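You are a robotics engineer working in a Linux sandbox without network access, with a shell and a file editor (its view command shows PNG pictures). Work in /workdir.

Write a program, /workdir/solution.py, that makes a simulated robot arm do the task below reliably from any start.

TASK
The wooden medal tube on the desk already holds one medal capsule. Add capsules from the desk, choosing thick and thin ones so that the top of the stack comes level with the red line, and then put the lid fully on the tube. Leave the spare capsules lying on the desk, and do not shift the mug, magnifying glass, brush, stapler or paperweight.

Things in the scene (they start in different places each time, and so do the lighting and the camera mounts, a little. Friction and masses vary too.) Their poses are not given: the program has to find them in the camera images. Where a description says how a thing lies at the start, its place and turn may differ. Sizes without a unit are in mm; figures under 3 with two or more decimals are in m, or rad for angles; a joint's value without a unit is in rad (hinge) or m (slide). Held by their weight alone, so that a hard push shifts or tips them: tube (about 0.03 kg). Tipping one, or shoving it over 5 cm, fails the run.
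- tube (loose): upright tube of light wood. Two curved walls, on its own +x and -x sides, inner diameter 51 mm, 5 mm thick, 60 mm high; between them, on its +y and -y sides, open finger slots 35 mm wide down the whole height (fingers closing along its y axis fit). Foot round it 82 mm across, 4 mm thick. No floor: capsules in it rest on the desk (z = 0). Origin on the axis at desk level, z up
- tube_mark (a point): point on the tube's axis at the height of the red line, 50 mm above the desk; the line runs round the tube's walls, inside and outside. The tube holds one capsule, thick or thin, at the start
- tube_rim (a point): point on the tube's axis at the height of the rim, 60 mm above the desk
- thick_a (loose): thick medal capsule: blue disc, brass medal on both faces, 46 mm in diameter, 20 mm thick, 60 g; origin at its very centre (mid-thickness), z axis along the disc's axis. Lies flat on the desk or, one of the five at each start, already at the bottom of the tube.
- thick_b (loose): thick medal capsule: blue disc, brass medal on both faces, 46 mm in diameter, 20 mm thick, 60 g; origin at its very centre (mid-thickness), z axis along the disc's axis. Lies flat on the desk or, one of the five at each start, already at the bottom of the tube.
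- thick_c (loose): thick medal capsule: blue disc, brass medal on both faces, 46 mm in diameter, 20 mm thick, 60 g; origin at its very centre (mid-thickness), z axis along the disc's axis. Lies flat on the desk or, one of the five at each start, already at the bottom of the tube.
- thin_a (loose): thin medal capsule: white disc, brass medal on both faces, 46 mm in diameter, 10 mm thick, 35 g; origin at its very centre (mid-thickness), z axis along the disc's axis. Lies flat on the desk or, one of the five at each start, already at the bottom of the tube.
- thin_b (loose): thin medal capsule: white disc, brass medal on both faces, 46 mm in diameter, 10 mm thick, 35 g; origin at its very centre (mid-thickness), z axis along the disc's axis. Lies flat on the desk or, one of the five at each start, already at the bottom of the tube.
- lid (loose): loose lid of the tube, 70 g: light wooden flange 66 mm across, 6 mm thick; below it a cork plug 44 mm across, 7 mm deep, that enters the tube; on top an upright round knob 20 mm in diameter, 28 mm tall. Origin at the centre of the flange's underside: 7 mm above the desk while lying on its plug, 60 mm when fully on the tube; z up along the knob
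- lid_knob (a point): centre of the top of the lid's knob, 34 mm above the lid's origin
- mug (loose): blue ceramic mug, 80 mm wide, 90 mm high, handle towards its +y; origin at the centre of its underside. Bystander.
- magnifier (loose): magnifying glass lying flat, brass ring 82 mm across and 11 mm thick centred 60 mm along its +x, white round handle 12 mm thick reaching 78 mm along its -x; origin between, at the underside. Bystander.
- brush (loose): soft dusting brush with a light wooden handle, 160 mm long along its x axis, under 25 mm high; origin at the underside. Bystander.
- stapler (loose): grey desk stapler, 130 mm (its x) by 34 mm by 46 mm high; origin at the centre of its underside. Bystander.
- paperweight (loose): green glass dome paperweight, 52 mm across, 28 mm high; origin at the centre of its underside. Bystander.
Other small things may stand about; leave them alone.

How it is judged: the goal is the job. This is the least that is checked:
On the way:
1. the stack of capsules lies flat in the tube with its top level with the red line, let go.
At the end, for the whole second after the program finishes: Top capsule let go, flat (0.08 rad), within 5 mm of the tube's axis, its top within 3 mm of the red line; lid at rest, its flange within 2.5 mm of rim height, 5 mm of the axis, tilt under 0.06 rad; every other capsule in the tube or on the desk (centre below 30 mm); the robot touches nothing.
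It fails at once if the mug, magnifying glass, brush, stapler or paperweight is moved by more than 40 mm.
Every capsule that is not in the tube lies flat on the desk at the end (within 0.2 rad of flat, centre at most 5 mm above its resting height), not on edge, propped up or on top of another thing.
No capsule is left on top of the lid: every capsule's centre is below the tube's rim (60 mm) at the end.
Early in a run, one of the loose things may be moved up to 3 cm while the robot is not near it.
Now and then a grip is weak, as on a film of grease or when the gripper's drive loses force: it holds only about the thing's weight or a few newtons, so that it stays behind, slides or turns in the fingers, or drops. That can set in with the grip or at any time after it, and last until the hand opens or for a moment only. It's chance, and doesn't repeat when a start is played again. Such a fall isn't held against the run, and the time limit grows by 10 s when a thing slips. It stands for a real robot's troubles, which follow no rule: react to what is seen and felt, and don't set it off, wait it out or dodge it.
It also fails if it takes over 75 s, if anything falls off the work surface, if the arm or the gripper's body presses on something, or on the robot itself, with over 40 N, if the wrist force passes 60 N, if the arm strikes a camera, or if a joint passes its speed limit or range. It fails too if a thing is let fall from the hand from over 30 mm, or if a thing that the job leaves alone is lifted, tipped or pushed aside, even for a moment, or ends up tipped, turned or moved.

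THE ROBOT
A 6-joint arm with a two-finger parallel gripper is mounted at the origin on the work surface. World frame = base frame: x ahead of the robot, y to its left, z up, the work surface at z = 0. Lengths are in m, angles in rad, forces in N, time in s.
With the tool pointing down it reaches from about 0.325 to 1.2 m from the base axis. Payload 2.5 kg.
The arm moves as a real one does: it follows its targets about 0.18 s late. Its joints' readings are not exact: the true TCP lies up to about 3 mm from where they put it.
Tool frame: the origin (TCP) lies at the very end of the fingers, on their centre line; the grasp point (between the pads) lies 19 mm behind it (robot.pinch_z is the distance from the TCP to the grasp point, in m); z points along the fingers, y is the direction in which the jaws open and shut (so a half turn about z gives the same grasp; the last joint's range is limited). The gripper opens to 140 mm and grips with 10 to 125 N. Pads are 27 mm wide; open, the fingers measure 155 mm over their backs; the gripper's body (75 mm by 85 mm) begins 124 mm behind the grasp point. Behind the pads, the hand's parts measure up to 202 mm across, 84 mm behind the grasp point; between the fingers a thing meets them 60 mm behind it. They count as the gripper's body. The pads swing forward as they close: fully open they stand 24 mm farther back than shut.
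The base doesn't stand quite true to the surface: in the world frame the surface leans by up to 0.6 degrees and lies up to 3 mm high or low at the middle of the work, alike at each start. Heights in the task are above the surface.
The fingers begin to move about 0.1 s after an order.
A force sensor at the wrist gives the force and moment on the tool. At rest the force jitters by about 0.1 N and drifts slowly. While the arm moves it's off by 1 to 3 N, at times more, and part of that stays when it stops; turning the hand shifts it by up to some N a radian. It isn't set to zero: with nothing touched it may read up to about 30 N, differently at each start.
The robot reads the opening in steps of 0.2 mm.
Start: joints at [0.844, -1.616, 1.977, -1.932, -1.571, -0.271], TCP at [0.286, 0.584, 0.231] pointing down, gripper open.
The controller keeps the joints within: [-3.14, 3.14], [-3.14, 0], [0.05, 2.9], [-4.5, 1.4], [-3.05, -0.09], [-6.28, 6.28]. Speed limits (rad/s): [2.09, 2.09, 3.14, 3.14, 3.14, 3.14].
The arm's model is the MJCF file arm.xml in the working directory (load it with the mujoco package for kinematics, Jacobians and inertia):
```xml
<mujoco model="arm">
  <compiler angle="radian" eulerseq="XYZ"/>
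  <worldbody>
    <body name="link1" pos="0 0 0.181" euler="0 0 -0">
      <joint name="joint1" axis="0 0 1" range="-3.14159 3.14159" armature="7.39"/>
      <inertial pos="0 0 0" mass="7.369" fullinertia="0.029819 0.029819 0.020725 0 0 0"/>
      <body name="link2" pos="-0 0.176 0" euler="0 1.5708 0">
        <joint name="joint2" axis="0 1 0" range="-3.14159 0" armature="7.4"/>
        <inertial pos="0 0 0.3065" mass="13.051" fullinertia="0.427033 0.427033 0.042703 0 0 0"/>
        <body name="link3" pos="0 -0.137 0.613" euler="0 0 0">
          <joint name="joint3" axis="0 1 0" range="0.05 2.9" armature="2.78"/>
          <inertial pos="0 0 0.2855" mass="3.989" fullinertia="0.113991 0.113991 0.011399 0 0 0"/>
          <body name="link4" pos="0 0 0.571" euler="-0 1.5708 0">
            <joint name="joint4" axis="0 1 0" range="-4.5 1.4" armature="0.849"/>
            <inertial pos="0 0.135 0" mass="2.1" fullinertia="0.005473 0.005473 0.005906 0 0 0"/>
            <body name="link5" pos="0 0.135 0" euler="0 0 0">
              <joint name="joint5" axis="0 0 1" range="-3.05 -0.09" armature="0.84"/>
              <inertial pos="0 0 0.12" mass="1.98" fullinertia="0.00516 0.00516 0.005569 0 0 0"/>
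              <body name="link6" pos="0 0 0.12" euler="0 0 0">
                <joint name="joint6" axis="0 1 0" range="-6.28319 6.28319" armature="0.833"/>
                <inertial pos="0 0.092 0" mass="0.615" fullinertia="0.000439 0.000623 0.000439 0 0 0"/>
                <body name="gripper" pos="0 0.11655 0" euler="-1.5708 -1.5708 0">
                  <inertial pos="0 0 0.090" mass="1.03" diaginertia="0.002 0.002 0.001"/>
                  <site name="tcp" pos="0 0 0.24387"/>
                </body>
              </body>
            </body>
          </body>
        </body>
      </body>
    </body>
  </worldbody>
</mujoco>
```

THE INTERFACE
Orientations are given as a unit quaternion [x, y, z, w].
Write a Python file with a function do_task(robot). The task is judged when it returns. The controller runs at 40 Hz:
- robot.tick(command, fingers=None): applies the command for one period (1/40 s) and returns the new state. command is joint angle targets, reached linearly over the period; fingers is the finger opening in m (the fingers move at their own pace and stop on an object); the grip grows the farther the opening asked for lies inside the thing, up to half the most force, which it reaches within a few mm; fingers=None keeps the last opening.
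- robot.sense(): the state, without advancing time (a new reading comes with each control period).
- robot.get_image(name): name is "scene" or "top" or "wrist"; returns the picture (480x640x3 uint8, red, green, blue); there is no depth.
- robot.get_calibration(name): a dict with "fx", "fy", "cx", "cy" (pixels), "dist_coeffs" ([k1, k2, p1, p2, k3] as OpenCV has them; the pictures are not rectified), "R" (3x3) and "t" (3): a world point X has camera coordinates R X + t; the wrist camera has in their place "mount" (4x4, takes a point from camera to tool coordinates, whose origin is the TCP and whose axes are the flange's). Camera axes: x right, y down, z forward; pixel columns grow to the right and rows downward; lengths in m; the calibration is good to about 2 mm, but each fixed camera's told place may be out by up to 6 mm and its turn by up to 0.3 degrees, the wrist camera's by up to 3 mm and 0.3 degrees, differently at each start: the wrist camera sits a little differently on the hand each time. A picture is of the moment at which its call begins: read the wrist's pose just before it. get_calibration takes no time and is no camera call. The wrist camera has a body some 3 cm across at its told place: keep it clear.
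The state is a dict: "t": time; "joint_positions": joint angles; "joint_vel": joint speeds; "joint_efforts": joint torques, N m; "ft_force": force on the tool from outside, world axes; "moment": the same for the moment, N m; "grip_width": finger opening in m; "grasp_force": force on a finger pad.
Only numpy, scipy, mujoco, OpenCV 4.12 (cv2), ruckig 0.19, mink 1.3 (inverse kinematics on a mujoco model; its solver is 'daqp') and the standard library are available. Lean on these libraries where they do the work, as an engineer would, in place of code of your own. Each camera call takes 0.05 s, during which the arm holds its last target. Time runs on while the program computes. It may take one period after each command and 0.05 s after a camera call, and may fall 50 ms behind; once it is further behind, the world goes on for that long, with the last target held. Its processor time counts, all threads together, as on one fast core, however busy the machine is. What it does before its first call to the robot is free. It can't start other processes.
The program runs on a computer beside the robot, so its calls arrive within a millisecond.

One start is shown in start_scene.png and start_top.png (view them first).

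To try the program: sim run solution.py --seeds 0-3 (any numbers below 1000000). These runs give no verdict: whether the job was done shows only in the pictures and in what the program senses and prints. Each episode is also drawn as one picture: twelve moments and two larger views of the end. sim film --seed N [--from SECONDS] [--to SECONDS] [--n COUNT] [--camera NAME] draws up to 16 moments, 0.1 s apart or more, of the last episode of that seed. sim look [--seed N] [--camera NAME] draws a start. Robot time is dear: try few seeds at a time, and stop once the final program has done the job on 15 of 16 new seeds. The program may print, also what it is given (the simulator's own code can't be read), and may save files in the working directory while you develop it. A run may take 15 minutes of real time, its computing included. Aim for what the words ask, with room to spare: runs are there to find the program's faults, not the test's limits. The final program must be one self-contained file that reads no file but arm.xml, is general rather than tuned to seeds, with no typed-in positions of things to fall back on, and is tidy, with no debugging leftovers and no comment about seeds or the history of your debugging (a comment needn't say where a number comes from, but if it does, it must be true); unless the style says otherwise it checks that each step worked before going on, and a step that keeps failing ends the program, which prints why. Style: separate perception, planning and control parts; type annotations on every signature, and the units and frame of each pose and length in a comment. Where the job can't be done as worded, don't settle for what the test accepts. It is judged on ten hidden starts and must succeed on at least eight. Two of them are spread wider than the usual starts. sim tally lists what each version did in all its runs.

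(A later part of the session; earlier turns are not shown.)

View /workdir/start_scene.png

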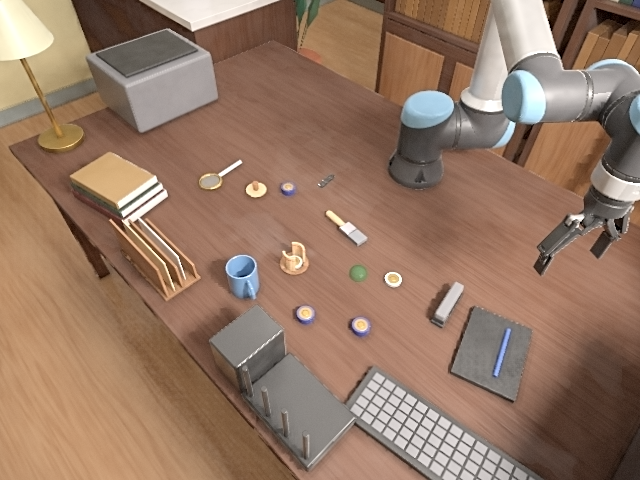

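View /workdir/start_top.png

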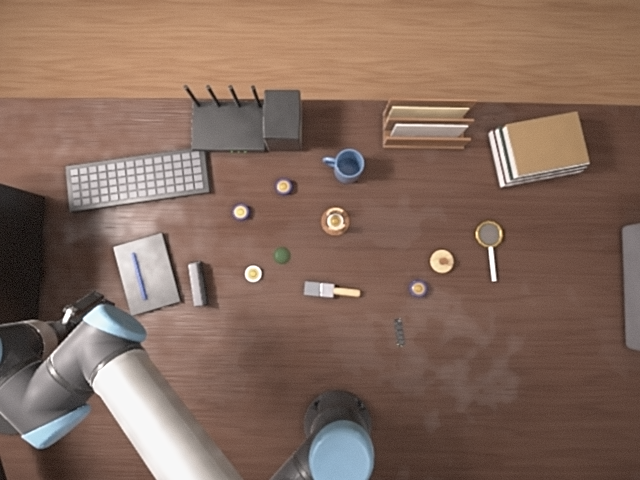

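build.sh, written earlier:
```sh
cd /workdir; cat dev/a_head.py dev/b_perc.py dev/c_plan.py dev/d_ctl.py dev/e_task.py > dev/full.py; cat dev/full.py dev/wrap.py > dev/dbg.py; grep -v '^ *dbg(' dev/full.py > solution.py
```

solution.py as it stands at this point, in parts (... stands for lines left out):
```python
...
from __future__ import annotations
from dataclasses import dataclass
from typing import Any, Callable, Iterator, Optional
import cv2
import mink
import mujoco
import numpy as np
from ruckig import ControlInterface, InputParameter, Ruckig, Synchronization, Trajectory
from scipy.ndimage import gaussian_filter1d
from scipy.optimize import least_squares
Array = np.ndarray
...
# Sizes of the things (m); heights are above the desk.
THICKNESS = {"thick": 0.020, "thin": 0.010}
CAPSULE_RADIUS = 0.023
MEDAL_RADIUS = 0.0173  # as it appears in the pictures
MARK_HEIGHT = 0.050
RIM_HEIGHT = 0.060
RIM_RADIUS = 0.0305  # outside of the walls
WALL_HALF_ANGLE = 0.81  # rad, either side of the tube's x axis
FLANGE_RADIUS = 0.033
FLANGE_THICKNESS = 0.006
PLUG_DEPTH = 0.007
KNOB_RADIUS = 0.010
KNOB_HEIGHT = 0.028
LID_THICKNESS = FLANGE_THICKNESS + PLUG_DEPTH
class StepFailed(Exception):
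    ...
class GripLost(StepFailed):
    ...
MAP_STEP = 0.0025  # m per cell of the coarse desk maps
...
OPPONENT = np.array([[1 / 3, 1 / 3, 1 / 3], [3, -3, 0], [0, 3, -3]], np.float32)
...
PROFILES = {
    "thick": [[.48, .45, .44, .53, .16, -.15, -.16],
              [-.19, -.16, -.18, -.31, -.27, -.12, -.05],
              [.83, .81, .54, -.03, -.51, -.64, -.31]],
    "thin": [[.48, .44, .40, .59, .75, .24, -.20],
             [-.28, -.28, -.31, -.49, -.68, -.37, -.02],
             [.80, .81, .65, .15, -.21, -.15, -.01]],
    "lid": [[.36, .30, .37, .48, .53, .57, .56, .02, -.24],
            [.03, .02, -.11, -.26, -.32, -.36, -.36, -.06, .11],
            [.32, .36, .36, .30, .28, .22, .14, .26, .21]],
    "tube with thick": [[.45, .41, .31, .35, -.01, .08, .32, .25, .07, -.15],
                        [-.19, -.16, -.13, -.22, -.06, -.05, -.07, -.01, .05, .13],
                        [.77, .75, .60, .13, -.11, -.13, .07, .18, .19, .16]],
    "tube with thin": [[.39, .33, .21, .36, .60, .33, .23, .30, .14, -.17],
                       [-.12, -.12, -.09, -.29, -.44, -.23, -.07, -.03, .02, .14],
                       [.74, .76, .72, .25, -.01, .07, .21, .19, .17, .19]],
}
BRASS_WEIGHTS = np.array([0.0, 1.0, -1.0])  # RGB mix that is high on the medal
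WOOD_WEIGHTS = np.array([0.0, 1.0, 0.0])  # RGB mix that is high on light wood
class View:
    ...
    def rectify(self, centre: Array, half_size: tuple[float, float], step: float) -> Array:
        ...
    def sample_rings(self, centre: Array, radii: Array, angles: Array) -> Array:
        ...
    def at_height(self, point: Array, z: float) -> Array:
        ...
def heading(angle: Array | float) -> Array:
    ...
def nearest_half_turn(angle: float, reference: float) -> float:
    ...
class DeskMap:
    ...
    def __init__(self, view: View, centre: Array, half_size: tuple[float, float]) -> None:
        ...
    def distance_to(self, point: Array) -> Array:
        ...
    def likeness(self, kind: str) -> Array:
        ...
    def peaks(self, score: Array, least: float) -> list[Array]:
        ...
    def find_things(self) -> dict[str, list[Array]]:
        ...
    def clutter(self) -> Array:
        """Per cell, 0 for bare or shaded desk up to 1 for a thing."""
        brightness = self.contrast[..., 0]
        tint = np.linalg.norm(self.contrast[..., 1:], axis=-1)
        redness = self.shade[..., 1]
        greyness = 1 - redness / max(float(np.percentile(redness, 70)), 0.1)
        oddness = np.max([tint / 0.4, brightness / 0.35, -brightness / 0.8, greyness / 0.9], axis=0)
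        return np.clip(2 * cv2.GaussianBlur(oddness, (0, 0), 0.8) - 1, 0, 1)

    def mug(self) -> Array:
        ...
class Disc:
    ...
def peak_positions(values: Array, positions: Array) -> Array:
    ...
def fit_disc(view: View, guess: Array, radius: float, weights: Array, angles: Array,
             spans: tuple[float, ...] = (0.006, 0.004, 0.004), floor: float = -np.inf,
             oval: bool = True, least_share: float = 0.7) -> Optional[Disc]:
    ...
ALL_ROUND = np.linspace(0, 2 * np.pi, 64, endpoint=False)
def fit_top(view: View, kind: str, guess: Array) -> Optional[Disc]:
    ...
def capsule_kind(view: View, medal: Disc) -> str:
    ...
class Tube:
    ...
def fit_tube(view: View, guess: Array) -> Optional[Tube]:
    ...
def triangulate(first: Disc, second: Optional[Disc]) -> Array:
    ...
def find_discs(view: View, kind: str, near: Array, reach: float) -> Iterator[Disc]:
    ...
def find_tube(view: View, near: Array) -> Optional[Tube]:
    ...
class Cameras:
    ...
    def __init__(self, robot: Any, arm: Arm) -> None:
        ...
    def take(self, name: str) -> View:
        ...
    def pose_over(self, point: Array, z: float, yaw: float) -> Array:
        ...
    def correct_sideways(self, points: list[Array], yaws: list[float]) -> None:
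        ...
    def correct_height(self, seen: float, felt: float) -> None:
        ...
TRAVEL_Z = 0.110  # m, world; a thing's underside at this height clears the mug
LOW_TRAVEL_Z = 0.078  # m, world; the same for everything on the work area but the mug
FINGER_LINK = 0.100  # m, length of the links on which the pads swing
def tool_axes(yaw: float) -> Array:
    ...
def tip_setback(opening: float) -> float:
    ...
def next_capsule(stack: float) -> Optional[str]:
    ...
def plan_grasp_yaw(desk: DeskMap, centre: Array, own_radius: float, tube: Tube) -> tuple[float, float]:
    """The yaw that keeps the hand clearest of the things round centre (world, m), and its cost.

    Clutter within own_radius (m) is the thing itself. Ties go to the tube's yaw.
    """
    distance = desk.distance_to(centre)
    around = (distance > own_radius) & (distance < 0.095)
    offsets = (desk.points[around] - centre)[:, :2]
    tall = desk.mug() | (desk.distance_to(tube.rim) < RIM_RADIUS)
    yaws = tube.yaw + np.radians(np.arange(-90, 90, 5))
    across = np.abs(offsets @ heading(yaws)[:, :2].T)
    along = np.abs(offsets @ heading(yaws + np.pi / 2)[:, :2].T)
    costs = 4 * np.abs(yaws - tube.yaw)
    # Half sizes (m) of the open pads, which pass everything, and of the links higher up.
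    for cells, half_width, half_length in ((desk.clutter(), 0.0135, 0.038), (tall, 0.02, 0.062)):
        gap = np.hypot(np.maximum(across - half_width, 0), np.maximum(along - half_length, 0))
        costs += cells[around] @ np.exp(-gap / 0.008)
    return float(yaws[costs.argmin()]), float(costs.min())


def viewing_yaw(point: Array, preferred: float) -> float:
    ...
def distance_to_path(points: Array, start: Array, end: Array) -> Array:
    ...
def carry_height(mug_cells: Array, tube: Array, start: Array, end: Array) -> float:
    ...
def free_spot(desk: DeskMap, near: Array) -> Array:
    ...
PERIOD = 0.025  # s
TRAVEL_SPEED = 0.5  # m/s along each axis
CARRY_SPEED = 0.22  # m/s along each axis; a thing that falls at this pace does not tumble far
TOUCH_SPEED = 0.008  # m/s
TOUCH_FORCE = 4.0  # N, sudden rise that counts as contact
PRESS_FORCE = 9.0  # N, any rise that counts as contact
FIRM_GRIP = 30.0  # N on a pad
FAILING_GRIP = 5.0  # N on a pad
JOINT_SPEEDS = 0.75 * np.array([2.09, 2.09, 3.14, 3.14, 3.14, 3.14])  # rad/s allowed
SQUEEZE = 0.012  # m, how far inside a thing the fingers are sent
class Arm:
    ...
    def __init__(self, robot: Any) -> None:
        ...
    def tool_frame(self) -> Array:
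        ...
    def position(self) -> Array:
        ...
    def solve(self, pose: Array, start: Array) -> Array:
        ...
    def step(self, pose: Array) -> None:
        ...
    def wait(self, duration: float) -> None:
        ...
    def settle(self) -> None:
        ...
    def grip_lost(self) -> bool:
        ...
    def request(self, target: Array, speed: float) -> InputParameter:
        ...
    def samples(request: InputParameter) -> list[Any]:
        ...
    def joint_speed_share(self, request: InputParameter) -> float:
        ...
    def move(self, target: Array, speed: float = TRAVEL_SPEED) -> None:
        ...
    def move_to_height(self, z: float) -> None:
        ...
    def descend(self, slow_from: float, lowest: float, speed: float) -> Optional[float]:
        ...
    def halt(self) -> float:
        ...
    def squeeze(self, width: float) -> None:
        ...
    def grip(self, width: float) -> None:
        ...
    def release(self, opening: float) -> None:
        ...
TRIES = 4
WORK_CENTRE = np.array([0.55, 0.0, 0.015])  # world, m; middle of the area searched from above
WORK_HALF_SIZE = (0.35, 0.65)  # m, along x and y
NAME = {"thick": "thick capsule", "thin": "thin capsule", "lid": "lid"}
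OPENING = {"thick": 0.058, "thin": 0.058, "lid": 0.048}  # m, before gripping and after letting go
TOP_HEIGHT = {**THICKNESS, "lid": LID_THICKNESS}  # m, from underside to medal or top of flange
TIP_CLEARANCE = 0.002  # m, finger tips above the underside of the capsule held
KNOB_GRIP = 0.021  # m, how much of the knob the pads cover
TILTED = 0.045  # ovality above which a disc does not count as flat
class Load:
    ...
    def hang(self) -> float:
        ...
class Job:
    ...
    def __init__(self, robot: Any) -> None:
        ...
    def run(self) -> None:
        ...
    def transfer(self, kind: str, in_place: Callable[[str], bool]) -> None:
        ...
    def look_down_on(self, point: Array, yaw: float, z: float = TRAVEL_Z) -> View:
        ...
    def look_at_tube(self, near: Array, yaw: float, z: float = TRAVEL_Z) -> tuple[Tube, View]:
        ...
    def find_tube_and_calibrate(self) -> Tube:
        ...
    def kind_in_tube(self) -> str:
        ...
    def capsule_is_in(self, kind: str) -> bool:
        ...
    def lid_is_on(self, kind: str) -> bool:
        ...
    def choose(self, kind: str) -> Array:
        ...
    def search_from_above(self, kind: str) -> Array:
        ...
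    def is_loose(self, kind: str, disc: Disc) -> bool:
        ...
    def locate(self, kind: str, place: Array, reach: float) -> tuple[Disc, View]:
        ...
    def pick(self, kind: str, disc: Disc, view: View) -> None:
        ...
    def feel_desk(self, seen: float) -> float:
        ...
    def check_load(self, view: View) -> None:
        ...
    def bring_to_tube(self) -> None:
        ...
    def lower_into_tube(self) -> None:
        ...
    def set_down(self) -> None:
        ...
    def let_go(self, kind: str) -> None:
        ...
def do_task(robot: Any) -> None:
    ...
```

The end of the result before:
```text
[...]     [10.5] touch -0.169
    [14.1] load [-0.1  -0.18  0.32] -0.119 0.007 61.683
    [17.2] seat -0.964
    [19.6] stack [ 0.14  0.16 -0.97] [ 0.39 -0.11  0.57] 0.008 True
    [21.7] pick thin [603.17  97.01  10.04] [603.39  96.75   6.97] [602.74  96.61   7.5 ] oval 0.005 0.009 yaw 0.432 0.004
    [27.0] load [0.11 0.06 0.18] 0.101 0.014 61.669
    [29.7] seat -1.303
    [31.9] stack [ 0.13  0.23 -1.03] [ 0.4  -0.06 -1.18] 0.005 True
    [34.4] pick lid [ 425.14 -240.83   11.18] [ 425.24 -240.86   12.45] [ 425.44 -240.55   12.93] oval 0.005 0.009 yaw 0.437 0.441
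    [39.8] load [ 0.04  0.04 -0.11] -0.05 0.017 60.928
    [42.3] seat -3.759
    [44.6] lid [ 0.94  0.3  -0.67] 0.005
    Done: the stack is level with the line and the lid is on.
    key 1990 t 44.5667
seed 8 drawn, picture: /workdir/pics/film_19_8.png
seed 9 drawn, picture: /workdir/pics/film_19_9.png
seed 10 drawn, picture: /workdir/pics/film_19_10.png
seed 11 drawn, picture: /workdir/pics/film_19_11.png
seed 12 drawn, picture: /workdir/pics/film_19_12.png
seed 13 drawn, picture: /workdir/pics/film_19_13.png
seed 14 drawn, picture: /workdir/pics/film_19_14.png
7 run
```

```bash
cd /workdir; cat > dev/t7.py <<'E'
exec(open('dev/ld.py').read())
import re
txt=open(sys.argv[1]).read(); I=[]
for blk in txt.split('seed ')[1:]:
    k=re.search(r'key (\d+)',blk)
    if not k: continue
    V,L=load(k.group(1))
    for mm in re.finditer(r'\[([\d.]+)\] pick (\w+) \[([^\]]+)\].* yaw (\S+)',blk):
        t=float(mm.group(1)); c=np.array(mm.group(3).split(),float)/1e3; yaw=float(mm.group(4))
        v=[v for n,tt,v,p in V if tt<t-.3][-1]
        o=v.rectify(c,(.12,.12),.0008); cl=cv2.resize(DeskMap(v,c,(.12,.12)).clutter(),o.shape[:2]); o[...,1]=np.maximum(o[...,1],200*cl)
        h=.029 if mm.group(2)!='lid' else .024
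        for s in (1,-1):
            P=[(heading(yaw)*a+heading(yaw+np.pi/2)*s*b)[1::-1]/.0008+150 for a,b in((.0135,h),(-.0135,h),(-.0135,h+.008),(.0135,h+.008))]
            cv2.polylines(o,[np.array(P,np.int32)],True,(255,0,0),2)
        I.append(o[::-1,::-1])
sheet(I,6)
E
python dev/t7.py dev/r1.txt; cp m.png m1.png; cat > dev/t8.py <<'E'
exec(open('dev/ld.py').read())
I=[]
for key in ('4600','793','4885','724'):
    V,L=load(key)
    for n,t,v,p in V[-3:]:
        I.append(cv2.resize(v.image[120:330,250:460],(420,420),interpolation=cv2.INTER_CUBIC))
sheet(I,3)
E
python dev/t8.py
```

View /workdir/m1.png

View /workdir/m.png

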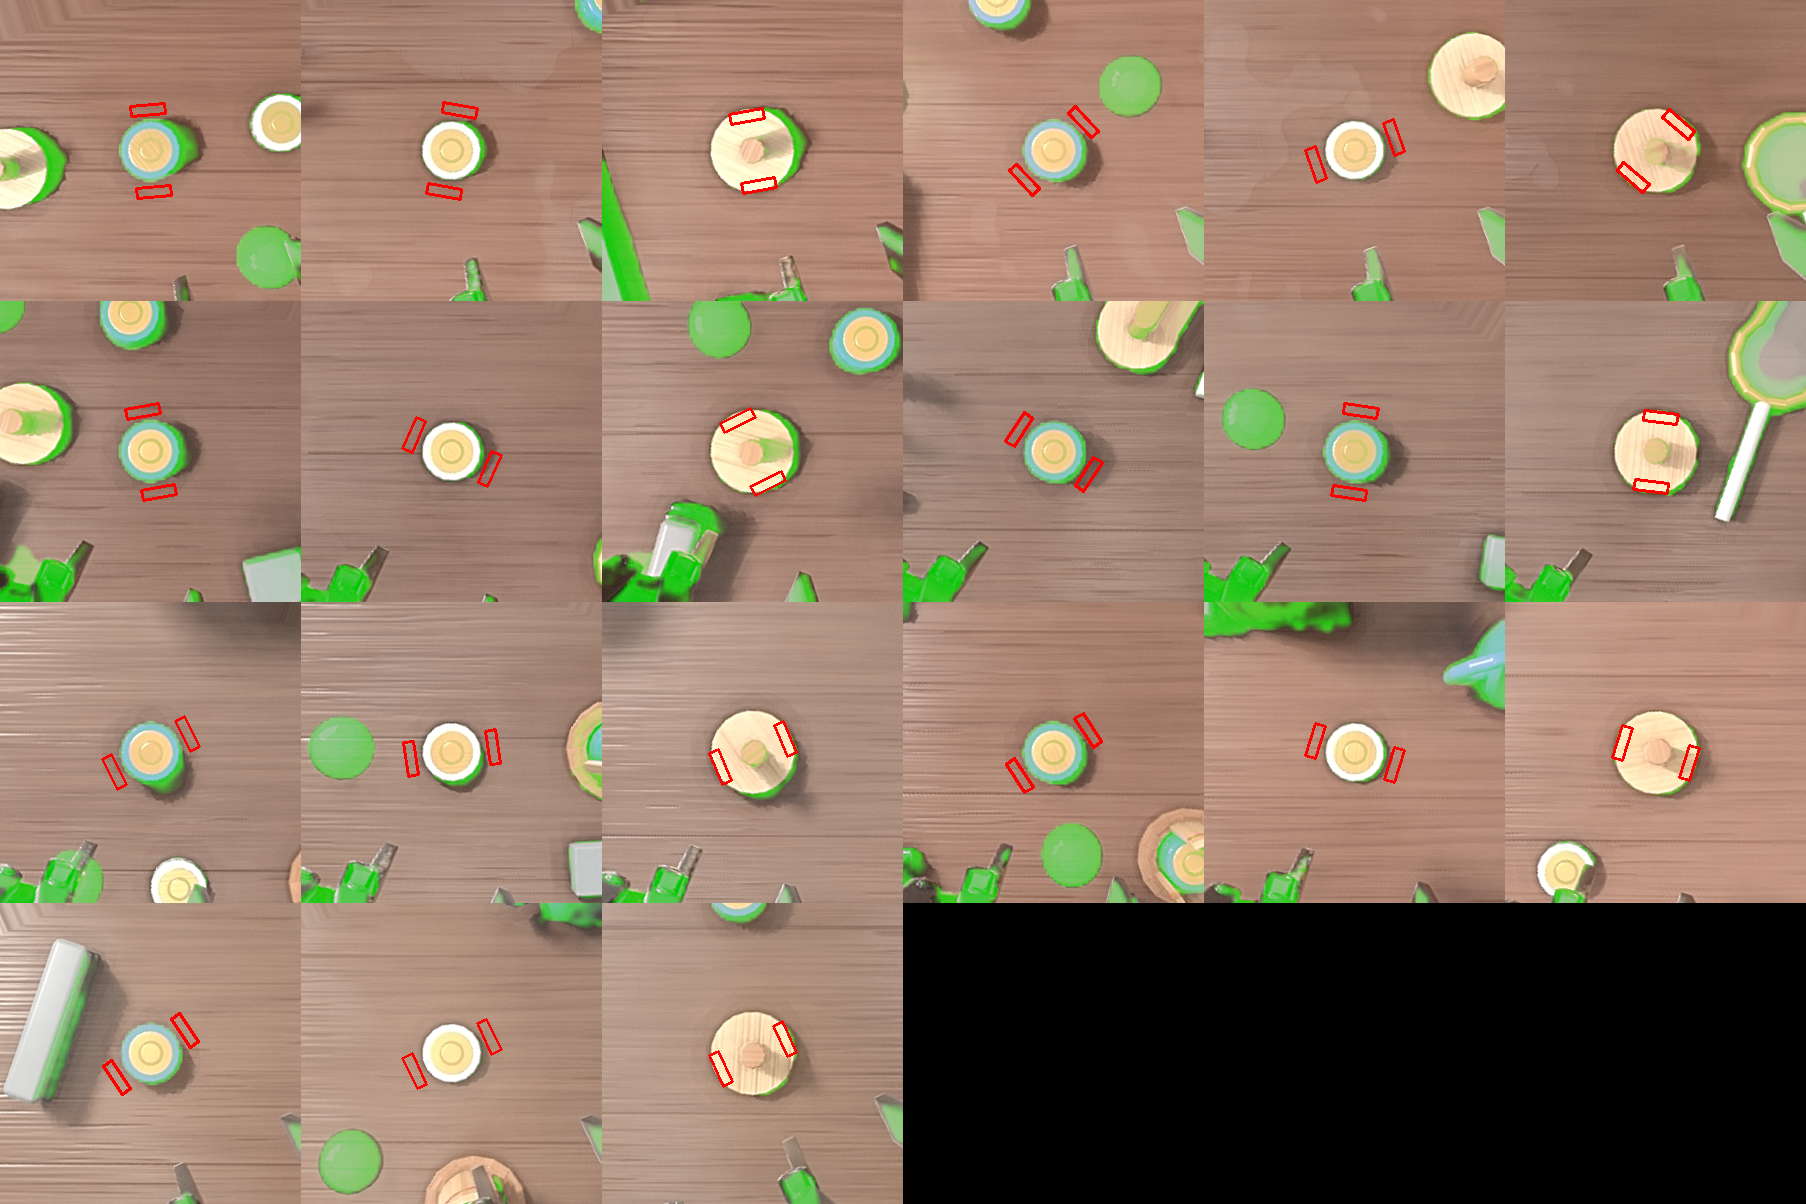

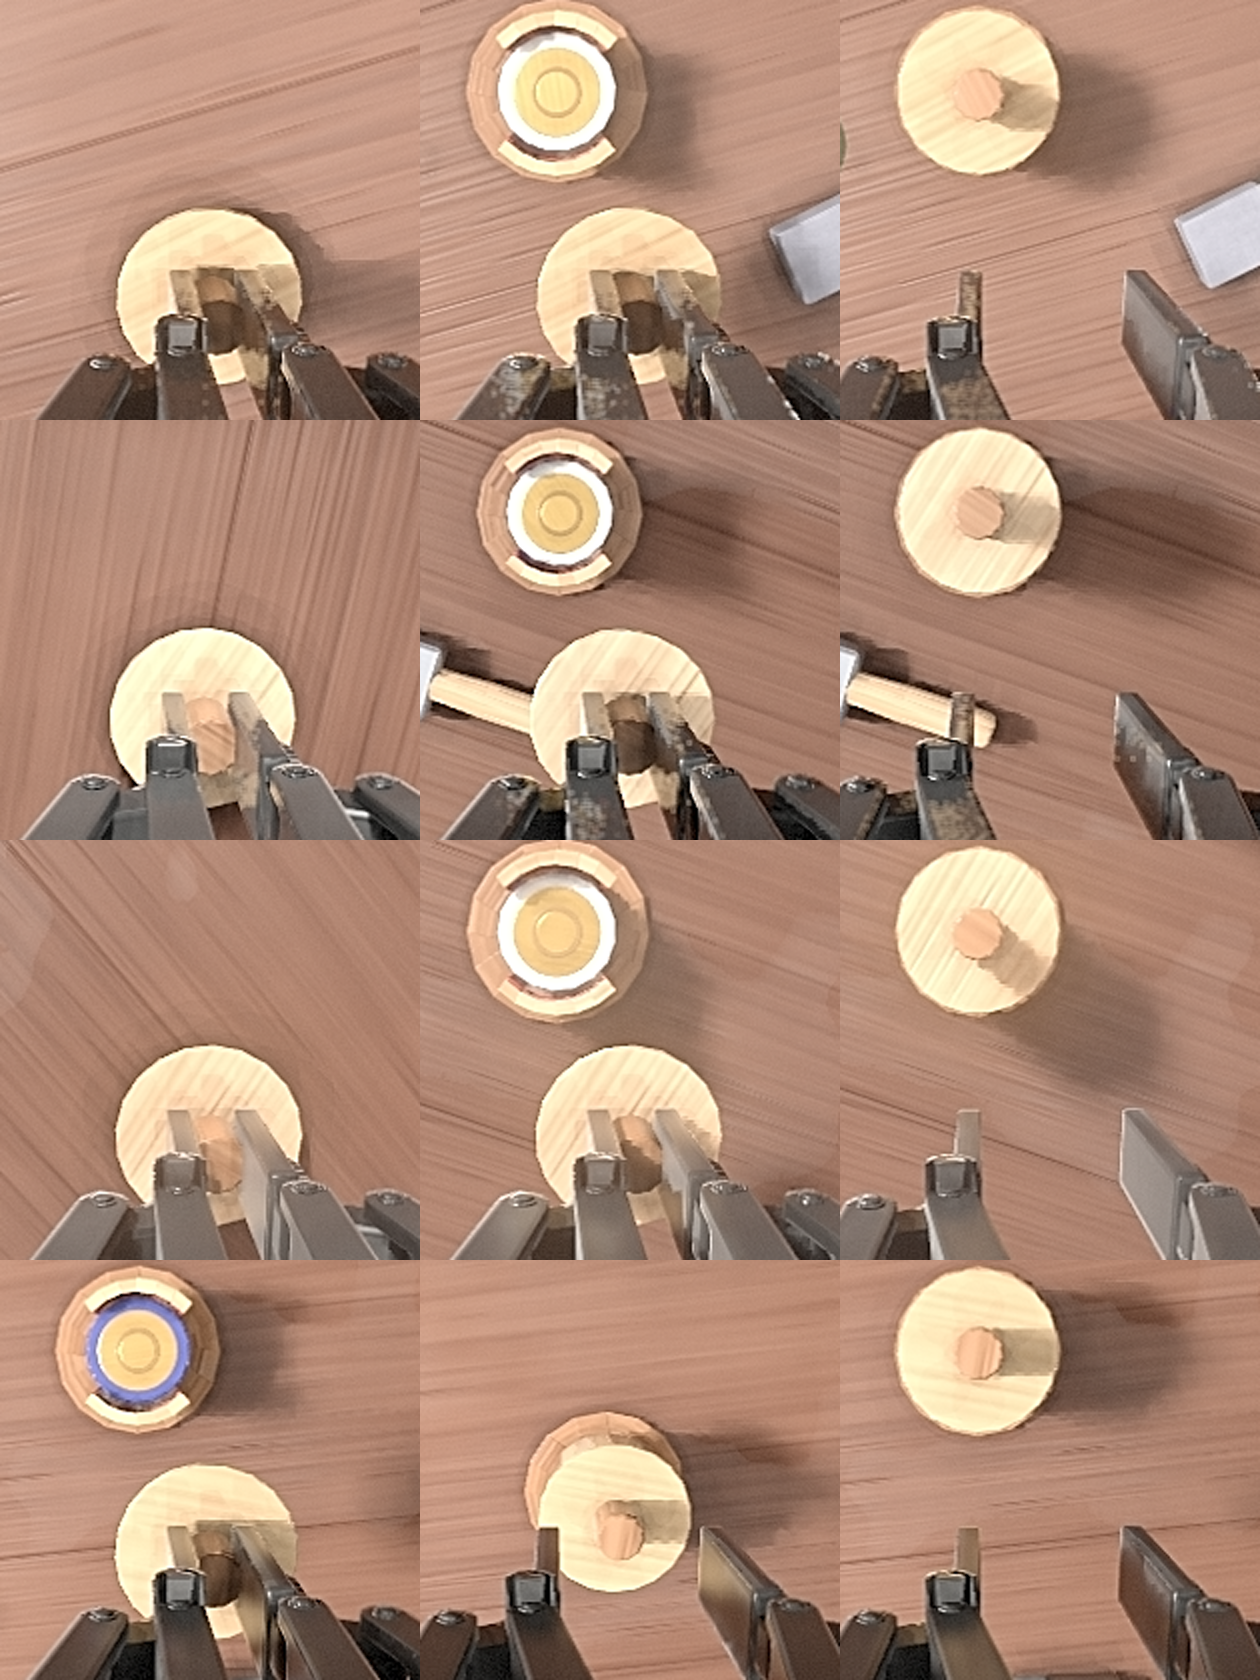

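```bash
cd /workdir; python - <<'E'
exec(open('dev/ed.py').read())
rep('b_perc','''        tint = np.linalg.norm(self.contrast[..., 1:], axis=-1)
''','''        tint = np.linalg.norm(self.contrast[..., 1:], axis=-1) * (brightness > -0.15)
''')
rep('b_perc','brightness / 0.35, -brightness / 0.8, greyness / 0.9]','brightness / 0.35, greyness / 0.9]')
rep('c_plan','''    tall = desk.mug()''','''    low = np.maximum(desk.clutter(), desk.distance_to(tube.rim) < FOOT_RADIUS)
    tall = desk.mug()''')
rep('c_plan','((desk.clutter(), 0.0135','((low, 0.0135')
rep('c_plan','costs = 4 * np','costs = 2 * np')
rep('a_head','WALL_HALF_ANGLE =','FOOT_RADIUS = 0.041\nWALL_HALF_ANGLE =')
s=open('dev/t7.py').read()
s=s.replace("        o=v.rectify","        tb=re.search(r'tube \\[([^\\]]+)\\] (\\S+)',blk); yaw=plan_grasp_yaw(DeskMap(v,c,(.12,.12)),c,.037 if mm.group(2)=='lid' else .027,Tube(np.array(tb.group(1).split(),float)/1e3,float(tb.group(2))))[0]\n        o=v.rectify")
open('dev/t7.py','w').write(s)
E
sh dev/build.sh; python dev/t7.py dev/r1.txt; cat > dev/t8.py <<'E'
exec(open('dev/ld.py').read())
R={}
for key in ('4600','793','4885','724','1244','5249','2889','1990','6199'):
    V,L=load(key)
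    for name,spans in (('a',(.006,.004,.004)),('b',(.006,.003,.002))):
      for half in (np.pi,2.0,1.8):
        o=[]
        for n,t,v,p in V[-3:-1]:
            D=fit_disc(v,p[:3]-[0,0,.0077],FLANGE_RADIUS,WOOD_WEIGHTS,p[3]-.25+np.linspace(-half,half,64),spans=spans,least_share=.55); o+=[D.ovality*100,(D.centre[2]-p[2])*1e3] if D else [np.nan]*2
        R.setdefault((name,half),[]).append([o[0],o[2],o[3]-o[1]])
      n,t,v,p=V[-1]; D=fit_disc(v,np.r_[v.eye[:2],.066],FLANGE_RADIUS,WOOD_WEIGHTS,ALL_ROUND,spans=spans,least_share=.55); R.setdefault((name,'final'),[]).append([D.ovality*100,D.centre[2]*1e3])
for k in R: print(k); print(np.array(R[k]).T)
E
python dev/t8.py
```

View /workdir/m.png

```text
('a', 3.141592653589793)
[[ 2.41  1.28  1.3   1.94  0.72  0.58  1.24  1.35  1.54]
 [ 2.02  1.66  1.66   nan  0.53  1.39  1.31  1.67   nan]
 [-0.29 -0.47  0.02   nan  0.74 -0.42  0.06 -0.19   nan]]
('a', 2.0)
[[  2.39   1.8    2.44   3.52   0.78   0.34   1.68   2.95   2.18]
 [  3.79   2.1    2.95    nan   2.34   2.71  14.75   3.42    nan]
 [  4.53  -2.98   0.48    nan  -2.99  -2.82 -16.95  -0.01    nan]]
('a', 1.8)
[[  3.7    1.24   2.23   5.16   1.19   0.52   1.84   2.99   2.39]
 [  4.05   3.72   2.33    nan   2.15   5.42   2.96   3.45  13.81]
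 [ -0.29  -4.29  -0.28    nan  -3.57  -6.52   1.53   0.21 -10.76]]
('a', 'final')
[[ 0.61  0.46  0.92  0.36  0.34  1.3   0.35  0.5   0.8 ]
 [66.11 68.75 69.28 70.99 72.75 66.51 67.4  65.43 67.86]]
('b', 3.141592653589793)
[[ 1.78  0.81  1.22  3.17  1.08  1.48  1.57  1.43  1.64]
 [ 1.91  2.    2.02   nan  0.55  1.73  1.72  1.51   nan]
 [-0.62  0.17  0.64   nan  1.24 -2.23 -0.49 -0.51   nan]]
('b', 2.0)
[[  2.09   2.34   2.45   2.32   0.8    2.56   1.3    3.02   2.82]
 [  3.38   3.04   2.62    nan   5.94   5.14   3.     3.5     nan]
 [  2.1   -5.89  -0.15    nan  -8.27 -10.16  -1.67  -0.12    nan]]
('b', 1.8)
[[ 3.53  1.09  1.5   5.52  1.25  1.29  2.15  2.8   3.43]
 [ 3.94  3.77  2.04   nan  5.12  3.62  9.14  2.89   nan]
 [-1.26 -3.73  0.5    nan -7.94 -5.96  8.77 -0.48   nan]]
('b', 'final')
[[ 1.08  0.74  1.42  1.17  0.38  1.07  1.34  0.9   2.55]
 [64.96 67.38 69.25 71.51 74.04 65.68 68.24 64.49 67.55]]
```

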